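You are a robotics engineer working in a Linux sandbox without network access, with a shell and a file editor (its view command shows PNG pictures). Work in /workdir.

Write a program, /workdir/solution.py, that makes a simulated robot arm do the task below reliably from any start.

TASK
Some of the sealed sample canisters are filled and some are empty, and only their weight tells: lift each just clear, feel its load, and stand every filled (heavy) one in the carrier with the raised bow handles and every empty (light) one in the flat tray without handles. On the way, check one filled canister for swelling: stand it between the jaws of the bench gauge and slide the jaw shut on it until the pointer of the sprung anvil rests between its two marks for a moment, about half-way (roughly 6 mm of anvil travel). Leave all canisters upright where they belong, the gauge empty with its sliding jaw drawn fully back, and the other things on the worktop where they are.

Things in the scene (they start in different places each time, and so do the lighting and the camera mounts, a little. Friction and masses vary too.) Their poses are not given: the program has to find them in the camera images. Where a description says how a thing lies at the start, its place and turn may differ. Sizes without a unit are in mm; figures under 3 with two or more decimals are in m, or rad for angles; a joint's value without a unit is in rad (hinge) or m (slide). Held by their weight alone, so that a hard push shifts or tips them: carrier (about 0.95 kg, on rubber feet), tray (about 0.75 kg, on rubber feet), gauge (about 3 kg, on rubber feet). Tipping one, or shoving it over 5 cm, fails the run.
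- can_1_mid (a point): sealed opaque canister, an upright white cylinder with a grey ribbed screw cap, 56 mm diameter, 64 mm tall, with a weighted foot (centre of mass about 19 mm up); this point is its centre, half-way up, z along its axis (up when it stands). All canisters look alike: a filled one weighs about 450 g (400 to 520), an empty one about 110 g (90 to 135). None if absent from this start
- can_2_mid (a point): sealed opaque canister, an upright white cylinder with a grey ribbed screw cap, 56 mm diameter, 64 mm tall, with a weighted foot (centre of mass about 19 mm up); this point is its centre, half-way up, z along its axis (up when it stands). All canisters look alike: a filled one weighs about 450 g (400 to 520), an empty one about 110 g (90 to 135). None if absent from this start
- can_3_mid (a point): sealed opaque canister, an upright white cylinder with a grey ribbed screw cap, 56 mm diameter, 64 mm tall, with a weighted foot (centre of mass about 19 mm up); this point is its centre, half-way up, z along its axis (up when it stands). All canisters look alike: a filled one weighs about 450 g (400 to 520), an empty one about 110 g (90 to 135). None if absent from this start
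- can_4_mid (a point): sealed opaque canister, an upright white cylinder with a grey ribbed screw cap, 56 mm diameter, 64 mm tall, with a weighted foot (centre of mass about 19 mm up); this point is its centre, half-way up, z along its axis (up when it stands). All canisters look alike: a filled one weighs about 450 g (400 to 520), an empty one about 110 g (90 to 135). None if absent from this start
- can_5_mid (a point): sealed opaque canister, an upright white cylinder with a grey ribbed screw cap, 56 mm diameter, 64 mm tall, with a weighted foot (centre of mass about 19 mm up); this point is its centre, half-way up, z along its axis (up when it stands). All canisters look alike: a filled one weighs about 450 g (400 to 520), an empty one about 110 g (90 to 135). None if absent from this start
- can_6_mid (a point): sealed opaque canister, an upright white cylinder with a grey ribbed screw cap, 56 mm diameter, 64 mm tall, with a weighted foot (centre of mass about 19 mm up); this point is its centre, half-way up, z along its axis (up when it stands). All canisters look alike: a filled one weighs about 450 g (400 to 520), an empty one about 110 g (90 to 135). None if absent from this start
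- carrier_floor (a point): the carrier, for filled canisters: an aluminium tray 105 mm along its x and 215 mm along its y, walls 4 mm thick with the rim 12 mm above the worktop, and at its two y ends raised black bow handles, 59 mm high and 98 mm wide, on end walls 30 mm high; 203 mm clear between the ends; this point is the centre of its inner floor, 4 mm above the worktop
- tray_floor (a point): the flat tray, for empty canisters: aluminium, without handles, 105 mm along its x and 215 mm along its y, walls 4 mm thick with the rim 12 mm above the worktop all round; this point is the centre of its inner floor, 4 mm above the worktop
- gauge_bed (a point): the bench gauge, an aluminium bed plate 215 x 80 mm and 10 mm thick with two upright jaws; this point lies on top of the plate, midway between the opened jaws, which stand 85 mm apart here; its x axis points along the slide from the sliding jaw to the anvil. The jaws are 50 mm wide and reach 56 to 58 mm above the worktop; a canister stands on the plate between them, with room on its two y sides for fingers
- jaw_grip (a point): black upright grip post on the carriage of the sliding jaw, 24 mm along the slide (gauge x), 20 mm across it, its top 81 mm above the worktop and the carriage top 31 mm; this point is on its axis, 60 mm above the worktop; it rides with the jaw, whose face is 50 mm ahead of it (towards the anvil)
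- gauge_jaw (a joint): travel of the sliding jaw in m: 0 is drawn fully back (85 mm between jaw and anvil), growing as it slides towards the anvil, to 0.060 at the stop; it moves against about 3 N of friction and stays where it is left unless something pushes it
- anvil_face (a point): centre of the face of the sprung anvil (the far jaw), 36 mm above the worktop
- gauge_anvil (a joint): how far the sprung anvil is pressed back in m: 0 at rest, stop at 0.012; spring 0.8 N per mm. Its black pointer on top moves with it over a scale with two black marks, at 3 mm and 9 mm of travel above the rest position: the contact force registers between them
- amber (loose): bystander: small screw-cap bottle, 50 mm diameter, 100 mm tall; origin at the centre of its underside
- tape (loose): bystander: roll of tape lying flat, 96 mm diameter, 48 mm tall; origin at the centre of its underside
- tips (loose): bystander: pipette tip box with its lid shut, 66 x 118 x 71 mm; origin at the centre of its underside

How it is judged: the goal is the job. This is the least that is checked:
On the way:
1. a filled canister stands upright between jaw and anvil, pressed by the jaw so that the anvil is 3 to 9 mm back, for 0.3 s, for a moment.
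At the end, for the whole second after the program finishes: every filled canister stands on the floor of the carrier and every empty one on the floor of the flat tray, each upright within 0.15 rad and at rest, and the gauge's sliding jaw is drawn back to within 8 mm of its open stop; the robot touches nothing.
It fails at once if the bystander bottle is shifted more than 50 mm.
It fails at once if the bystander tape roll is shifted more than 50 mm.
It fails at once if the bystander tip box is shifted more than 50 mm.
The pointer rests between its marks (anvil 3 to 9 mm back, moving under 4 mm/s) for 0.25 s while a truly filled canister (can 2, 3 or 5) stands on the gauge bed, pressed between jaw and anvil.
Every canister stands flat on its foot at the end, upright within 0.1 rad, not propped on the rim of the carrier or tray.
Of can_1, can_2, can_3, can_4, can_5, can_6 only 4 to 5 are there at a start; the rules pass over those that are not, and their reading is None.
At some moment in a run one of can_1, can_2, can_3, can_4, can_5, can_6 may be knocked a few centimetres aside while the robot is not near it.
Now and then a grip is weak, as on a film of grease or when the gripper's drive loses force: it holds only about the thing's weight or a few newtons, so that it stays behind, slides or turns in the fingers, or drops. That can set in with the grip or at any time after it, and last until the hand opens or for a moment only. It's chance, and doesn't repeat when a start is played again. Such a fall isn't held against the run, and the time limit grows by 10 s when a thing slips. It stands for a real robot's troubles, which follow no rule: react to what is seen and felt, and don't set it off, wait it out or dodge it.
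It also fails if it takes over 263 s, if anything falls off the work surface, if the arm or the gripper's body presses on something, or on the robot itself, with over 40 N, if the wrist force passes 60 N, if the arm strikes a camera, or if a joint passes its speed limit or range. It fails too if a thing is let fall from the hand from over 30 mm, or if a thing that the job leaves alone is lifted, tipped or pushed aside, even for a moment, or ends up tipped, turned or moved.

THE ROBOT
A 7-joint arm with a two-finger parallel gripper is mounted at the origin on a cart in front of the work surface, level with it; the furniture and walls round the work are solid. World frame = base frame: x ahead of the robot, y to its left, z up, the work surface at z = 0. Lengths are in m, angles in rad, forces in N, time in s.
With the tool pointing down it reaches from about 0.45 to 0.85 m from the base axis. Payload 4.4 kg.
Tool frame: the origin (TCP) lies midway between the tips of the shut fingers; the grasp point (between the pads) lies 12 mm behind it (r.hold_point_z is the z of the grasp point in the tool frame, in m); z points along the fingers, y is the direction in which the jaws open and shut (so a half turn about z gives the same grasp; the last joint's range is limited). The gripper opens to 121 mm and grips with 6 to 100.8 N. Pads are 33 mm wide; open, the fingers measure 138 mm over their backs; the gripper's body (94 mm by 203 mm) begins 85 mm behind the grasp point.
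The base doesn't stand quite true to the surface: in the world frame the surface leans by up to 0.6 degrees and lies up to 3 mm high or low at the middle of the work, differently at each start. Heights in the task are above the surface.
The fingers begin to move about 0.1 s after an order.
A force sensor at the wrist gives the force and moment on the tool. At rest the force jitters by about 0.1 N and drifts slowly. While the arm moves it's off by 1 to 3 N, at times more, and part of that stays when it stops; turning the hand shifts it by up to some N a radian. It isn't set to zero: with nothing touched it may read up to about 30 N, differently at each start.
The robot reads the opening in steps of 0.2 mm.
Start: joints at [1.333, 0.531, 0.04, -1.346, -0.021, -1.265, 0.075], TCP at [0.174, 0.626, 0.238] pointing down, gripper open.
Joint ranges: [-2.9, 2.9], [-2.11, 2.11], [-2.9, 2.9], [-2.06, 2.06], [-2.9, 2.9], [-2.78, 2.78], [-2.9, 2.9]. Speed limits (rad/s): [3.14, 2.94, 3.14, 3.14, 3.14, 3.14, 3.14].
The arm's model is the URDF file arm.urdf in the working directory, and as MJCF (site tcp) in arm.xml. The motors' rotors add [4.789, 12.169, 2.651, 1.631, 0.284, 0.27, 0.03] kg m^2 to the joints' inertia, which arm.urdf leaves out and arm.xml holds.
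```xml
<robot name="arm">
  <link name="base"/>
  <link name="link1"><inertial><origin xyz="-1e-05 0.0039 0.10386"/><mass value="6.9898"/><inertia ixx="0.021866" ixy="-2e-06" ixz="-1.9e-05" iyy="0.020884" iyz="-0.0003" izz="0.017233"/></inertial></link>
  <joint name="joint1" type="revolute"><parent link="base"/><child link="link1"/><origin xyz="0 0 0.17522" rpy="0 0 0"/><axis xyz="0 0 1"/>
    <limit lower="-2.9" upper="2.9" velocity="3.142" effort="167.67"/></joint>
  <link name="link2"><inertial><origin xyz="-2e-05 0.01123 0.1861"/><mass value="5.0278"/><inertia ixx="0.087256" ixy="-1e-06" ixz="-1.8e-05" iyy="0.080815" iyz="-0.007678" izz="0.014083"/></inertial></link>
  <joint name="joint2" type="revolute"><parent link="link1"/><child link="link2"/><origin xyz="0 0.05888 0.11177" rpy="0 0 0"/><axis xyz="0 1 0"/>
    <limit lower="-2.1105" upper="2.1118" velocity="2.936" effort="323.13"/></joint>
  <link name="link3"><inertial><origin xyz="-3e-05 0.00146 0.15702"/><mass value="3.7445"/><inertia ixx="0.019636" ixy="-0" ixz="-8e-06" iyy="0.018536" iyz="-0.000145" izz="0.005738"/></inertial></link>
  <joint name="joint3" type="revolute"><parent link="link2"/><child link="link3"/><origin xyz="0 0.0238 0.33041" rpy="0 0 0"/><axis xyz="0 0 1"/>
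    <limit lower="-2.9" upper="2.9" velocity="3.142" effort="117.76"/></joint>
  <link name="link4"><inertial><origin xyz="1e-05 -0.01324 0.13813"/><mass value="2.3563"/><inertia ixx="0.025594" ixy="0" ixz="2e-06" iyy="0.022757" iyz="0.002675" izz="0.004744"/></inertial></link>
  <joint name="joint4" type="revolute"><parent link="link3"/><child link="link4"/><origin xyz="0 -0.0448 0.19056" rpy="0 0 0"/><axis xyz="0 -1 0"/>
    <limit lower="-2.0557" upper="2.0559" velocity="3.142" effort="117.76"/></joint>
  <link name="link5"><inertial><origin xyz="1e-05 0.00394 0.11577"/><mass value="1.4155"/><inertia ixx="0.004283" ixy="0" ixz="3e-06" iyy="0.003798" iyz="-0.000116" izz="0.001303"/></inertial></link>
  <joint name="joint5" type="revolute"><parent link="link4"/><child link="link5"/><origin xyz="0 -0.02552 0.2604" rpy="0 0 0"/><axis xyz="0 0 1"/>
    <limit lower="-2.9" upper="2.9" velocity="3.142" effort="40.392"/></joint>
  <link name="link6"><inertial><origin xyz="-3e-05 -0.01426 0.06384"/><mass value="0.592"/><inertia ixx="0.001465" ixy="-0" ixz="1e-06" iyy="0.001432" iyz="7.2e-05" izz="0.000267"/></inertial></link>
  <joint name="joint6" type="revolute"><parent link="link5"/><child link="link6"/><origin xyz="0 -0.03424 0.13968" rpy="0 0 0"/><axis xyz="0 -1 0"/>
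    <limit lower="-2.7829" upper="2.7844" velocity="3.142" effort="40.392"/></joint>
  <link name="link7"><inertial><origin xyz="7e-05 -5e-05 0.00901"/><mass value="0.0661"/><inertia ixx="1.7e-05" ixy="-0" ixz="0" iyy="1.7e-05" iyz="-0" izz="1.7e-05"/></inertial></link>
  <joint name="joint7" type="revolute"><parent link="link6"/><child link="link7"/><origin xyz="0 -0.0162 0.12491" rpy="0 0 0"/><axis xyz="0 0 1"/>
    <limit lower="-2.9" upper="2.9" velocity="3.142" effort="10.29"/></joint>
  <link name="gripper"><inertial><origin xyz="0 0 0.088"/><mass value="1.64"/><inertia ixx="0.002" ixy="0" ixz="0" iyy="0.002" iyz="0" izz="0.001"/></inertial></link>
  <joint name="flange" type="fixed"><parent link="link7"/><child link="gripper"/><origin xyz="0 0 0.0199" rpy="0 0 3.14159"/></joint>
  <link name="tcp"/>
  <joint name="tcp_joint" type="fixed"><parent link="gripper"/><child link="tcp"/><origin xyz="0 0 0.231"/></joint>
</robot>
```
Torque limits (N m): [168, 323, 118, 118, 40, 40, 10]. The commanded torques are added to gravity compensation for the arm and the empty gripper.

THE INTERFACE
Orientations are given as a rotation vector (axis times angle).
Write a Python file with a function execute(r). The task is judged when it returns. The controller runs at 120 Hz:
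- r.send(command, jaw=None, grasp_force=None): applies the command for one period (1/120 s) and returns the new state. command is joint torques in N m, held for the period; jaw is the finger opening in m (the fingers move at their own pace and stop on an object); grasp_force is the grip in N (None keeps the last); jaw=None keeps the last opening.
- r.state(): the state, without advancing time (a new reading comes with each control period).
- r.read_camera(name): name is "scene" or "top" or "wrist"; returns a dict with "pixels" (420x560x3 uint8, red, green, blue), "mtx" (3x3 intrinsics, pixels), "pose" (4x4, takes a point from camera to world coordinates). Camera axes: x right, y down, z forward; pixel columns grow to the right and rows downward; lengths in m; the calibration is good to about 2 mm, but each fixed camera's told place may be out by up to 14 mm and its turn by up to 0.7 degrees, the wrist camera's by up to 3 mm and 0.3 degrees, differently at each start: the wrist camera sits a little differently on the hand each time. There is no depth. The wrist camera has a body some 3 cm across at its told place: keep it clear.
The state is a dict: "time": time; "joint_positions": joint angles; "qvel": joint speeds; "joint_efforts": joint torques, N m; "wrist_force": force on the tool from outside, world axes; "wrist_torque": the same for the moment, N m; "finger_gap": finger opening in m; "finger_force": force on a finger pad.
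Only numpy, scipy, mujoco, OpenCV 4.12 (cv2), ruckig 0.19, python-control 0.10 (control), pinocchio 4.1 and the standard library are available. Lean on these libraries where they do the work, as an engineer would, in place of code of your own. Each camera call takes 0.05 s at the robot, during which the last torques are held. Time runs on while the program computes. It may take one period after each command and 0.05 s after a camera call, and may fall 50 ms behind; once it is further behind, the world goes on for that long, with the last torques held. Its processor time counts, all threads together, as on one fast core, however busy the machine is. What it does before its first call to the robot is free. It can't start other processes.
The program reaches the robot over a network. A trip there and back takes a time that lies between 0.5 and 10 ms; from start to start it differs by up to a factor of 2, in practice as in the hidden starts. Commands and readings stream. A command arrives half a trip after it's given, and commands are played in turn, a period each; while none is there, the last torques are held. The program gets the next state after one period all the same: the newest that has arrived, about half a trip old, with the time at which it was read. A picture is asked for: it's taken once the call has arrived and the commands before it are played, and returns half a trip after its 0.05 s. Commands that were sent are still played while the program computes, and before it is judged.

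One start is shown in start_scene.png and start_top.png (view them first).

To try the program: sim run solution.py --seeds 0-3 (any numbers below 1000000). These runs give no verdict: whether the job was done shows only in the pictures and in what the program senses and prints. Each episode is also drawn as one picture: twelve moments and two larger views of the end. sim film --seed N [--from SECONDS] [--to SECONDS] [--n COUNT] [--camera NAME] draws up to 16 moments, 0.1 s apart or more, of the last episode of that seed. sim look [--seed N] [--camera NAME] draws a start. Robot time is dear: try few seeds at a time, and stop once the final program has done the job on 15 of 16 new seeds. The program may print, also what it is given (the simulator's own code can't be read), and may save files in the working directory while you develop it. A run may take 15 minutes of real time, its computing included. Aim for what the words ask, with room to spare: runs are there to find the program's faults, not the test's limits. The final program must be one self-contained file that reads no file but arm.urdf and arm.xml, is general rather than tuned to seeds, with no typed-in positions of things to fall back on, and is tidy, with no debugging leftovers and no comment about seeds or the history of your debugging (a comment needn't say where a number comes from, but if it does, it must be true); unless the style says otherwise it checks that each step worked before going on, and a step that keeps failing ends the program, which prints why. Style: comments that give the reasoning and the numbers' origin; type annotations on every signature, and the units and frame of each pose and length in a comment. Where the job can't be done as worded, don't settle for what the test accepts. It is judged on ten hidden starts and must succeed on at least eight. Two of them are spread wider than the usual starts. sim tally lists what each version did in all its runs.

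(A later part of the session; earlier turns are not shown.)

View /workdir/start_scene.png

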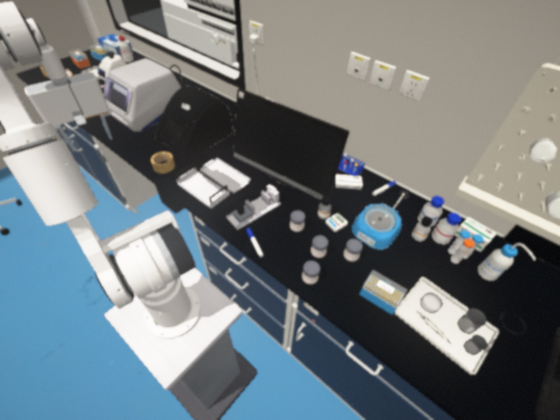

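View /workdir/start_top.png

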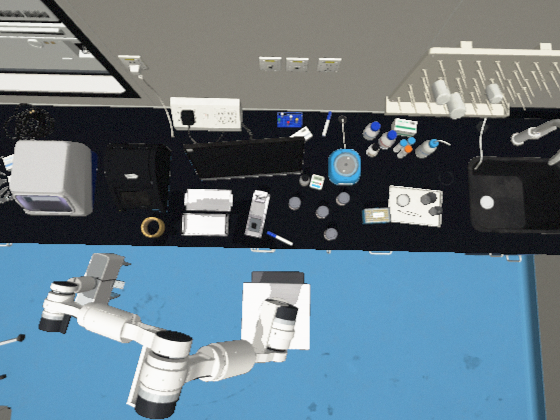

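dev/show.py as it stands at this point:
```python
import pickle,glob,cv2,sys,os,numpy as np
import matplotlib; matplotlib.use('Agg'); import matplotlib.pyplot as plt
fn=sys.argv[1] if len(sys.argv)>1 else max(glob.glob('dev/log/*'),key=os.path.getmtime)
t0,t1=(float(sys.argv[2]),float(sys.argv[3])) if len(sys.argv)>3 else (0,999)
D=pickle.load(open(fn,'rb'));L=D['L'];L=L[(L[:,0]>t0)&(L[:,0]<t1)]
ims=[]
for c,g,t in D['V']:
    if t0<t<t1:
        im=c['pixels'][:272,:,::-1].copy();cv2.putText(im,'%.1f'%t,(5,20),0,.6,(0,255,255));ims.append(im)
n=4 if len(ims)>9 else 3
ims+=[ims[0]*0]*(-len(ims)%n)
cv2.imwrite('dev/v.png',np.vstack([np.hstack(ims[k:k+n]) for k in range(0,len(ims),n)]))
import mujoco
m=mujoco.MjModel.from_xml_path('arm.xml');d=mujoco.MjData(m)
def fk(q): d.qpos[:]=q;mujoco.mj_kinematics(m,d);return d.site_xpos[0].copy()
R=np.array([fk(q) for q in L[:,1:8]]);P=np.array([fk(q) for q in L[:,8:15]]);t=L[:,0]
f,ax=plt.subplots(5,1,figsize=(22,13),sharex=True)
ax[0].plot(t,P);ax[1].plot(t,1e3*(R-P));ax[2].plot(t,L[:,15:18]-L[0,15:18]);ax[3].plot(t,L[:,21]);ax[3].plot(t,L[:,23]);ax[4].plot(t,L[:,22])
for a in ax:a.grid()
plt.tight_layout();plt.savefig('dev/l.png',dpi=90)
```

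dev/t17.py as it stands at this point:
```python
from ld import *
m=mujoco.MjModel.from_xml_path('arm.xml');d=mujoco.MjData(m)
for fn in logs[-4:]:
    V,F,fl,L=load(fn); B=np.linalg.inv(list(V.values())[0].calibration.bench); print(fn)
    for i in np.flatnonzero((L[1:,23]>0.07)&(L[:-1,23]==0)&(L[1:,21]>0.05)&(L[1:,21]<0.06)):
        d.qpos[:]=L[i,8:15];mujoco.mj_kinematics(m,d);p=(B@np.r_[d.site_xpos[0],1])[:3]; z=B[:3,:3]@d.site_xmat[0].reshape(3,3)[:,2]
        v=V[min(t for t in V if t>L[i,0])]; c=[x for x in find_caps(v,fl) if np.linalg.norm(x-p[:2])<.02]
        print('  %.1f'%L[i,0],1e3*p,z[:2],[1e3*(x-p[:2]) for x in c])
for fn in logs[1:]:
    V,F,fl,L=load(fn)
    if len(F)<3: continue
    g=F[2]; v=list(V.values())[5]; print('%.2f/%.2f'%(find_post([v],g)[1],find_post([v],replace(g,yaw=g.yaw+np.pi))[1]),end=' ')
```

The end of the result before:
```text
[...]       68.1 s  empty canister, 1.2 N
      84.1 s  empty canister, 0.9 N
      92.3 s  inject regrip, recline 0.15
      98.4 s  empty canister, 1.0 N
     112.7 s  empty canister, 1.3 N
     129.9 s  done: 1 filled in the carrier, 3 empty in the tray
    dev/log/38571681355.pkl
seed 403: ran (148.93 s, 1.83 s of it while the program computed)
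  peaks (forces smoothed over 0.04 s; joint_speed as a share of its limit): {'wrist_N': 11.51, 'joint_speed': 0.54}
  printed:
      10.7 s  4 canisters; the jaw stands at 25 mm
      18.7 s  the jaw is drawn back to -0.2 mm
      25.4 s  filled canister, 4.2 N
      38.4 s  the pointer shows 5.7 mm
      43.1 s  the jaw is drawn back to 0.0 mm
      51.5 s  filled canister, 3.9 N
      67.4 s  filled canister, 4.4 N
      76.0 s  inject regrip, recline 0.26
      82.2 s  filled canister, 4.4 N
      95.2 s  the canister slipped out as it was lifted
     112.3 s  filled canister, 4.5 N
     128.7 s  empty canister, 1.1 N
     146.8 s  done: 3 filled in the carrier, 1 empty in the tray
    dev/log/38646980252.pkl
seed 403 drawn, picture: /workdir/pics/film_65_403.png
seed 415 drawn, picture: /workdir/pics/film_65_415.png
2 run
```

```bash
cd /workdir && python dev/show.py dev/log/38646980252.pkl 52 92; python dev/t17.py 2>&1 | tail -17
```

View /workdir/dev/l.png

```text
  102.9 [565.431 324.338  31.545] [ 0.147 -0.   ] [array([-2.535, -0.203])]
  119.6 [564.811 259.346  34.869] [ 0.142 -0.   ] [array([-1.004, -0.125])]
dev/log/38646980252.pkl
  30.3 [523.913 -74.655  37.511] [ 0. -0.] [array([-0.204,  0.099])]
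  58.0 [543.345 394.569  36.993] [ 0.243 -0.   ] [array([-0.697, -0.337])]
  74.5 [545.634 329.238  38.255] [0.261 0.   ] [array([-0.755, -0.582])]
  86.1 [545.763 329.406  42.176] [0.262 0.   ] [array([ 0.714, -0.044])]
  119.0 [547.963 263.998  38.607] [0.28 0.  ] [array([-0.756, -0.571])]
  136.2 [435.637 403.855  32.599] [-0.  0.] [array([-0.124, -0.582])]
Traceback (most recent call last):
  File "/workdir/dev/t17.py", line 12, in <module>
    g=F[2]; v=list(V.values())[5]; print('%.2f/%.2f'%(find_post([v],g)[1],find_post([v],replace(g,yaw=g.yaw+np.pi))[1]),end=' ')
                                                      ~~~~~~~~~^^^^^^^
  File "/workdir/solution.py", line 576, in find_post
    z = np.where(np.sum((gauge.to_local(view.pose()[:2, 3]) - rims) * normals, axis=2) > 0, 0.031, 0.081)
                                        ^^^^^^^^^
AttributeError: 'list' object has no attribute 'pose'
```

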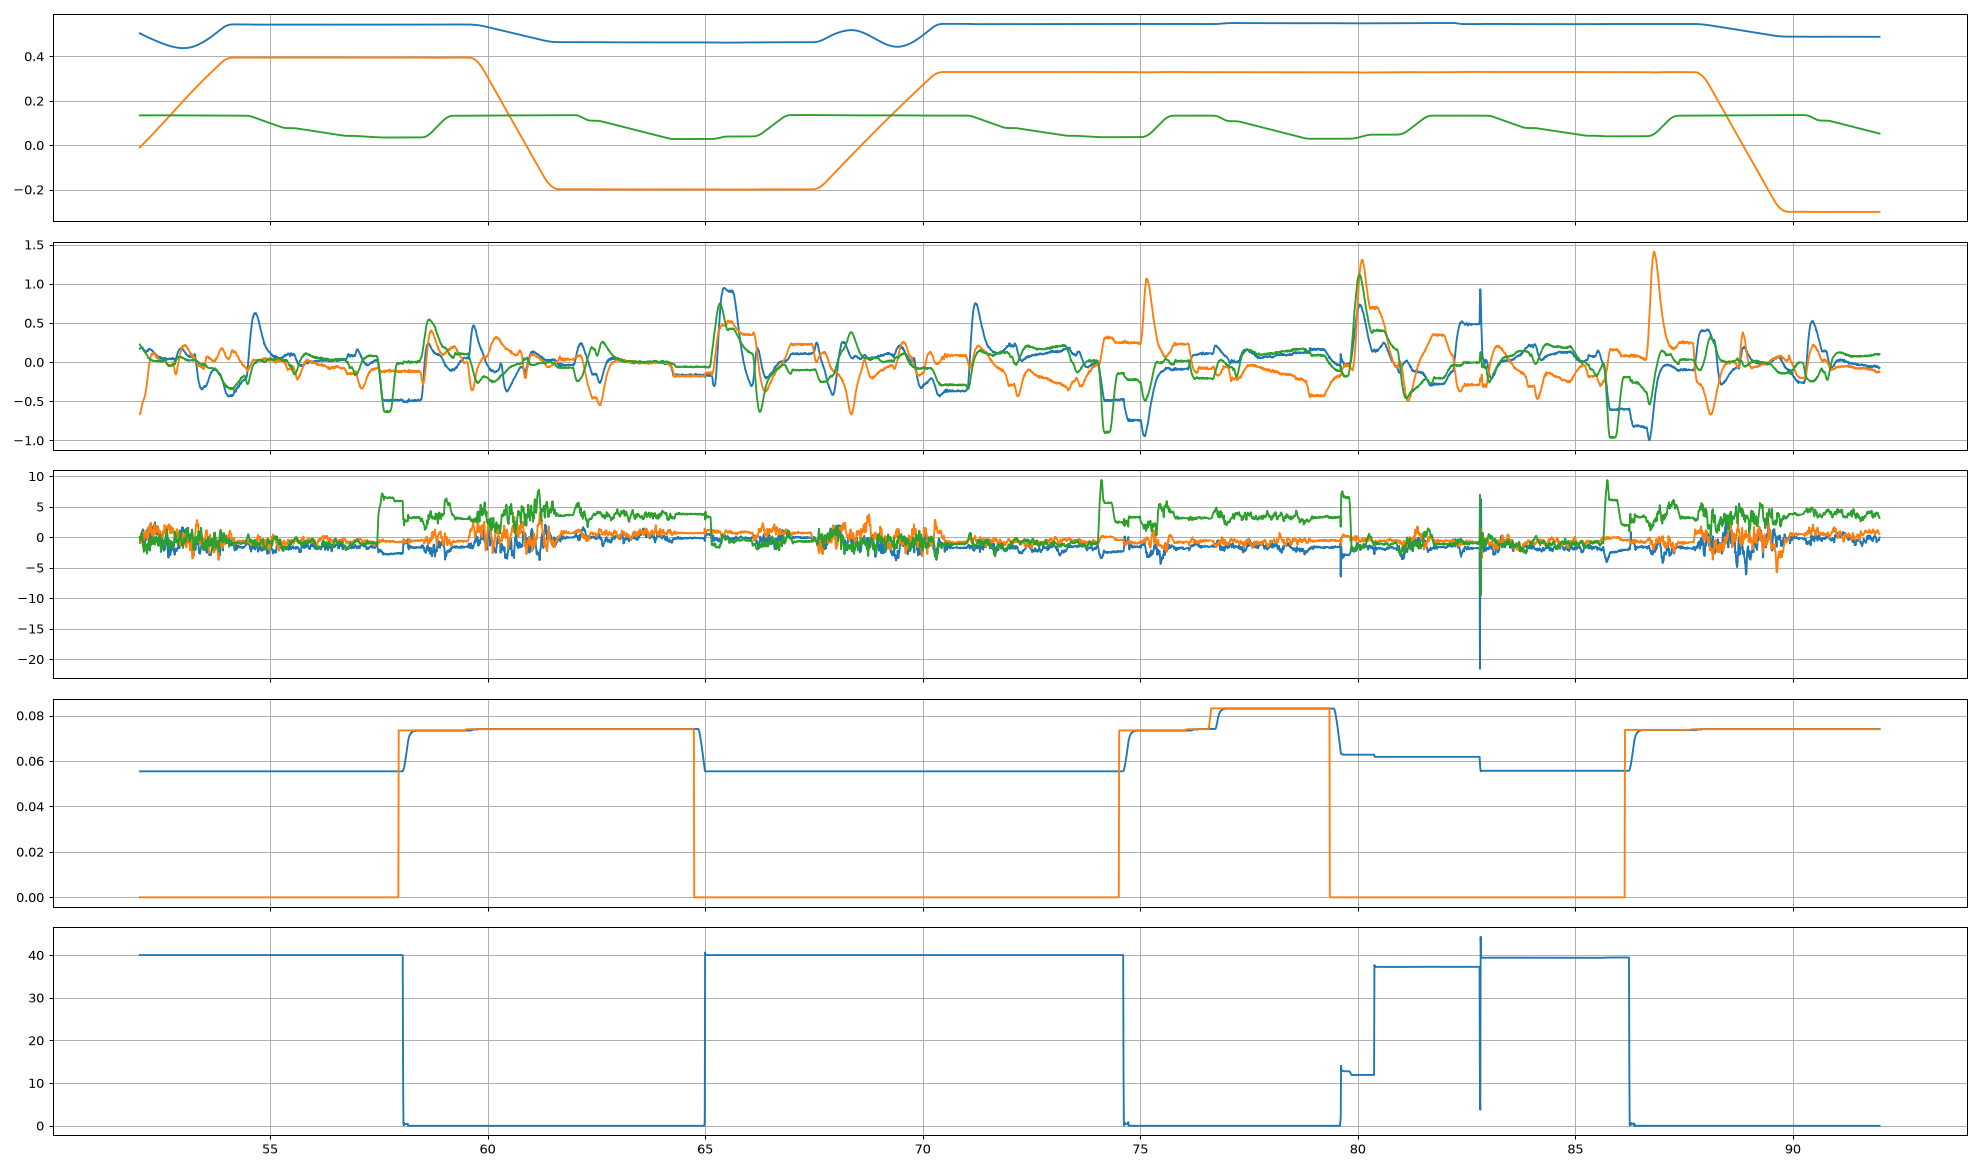

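```bash
cd /workdir && md5sum solution.py && python -m pyflakes solution.py 2>&1 | head; sim run solution.py --seeds 500-503 2>&1 | grep -v "canister, \|drawn, pic"
```

```text
e6cfcacfbd71c038228acea924e4ff5e  solution.py
seed 500: ran (121.72 s, 1.02 s of it while the program computed)
  peaks (forces smoothed over 0.04 s; joint_speed as a share of its limit): {'wrist_N': 9.6, 'joint_speed': 0.54}
  printed:
      10.8 s  4 canisters; the jaw stands at 24 mm
      18.5 s  the jaw is drawn back to 0.3 mm
      54.4 s  the pointer shows 5.1 mm
      55.7 s  the pointer shows 6.7 mm
      60.5 s  the jaw is drawn back to 0.3 mm
     119.8 s  done: 3 filled in the carrier, 1 empty in the tray
seed 501: ran (138.85 s, 0.88 s of it while the program computed)
  peaks (forces smoothed over 0.04 s; joint_speed as a share of its limit): {'wrist_N': 10.79, 'joint_speed': 0.54}
  printed:
      10.6 s  5 canisters; the jaw stands at 38 mm
      18.4 s  the jaw is drawn back to 0.3 mm
      38.6 s  the pointer shows 5.0 mm
      39.9 s  the pointer shows 6.6 mm
      44.7 s  the jaw is drawn back to 0.3 mm
     137.0 s  done: 3 filled in the carrier, 2 empty in the tray
seed 502: ran (148.52 s, 1.48 s of it while the program computed)
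  peaks (forces smoothed over 0.04 s; joint_speed as a share of its limit): {'wrist_N': 10.42, 'joint_speed': 0.54}
  printed:
      10.7 s  5 canisters; the jaw stands at 10 mm
      17.8 s  the jaw is drawn back to 0.0 mm
      37.3 s  the pointer shows 5.3 mm
      42.1 s  the jaw is drawn back to 0.0 mm
      77.3 s  the canister has moved
     128.2 s  a canister is no longer where it was
     146.6 s  done: 2 filled in the carrier, 3 empty in the tray
seed 503: ran (146.14 s, 1.78 s of it while the program computed)
  peaks (forces smoothed over 0.04 s; joint_speed as a share of its limit): {'wrist_N': 11.58, 'joint_speed': 0.54}
  printed:
      10.6 s  5 canisters; the jaw stands at 22 mm
      18.2 s  the jaw is drawn back to 0.3 mm
      53.9 s  the pointer shows 5.2 mm
      55.2 s  the pointer shows 6.7 mm
      60.0 s  the jaw is drawn back to 0.3 mm
      78.4 s  a canister is no longer where it was
     144.3 s  done: 2 filled in the carrier, 3 empty in the tray
4 run
```

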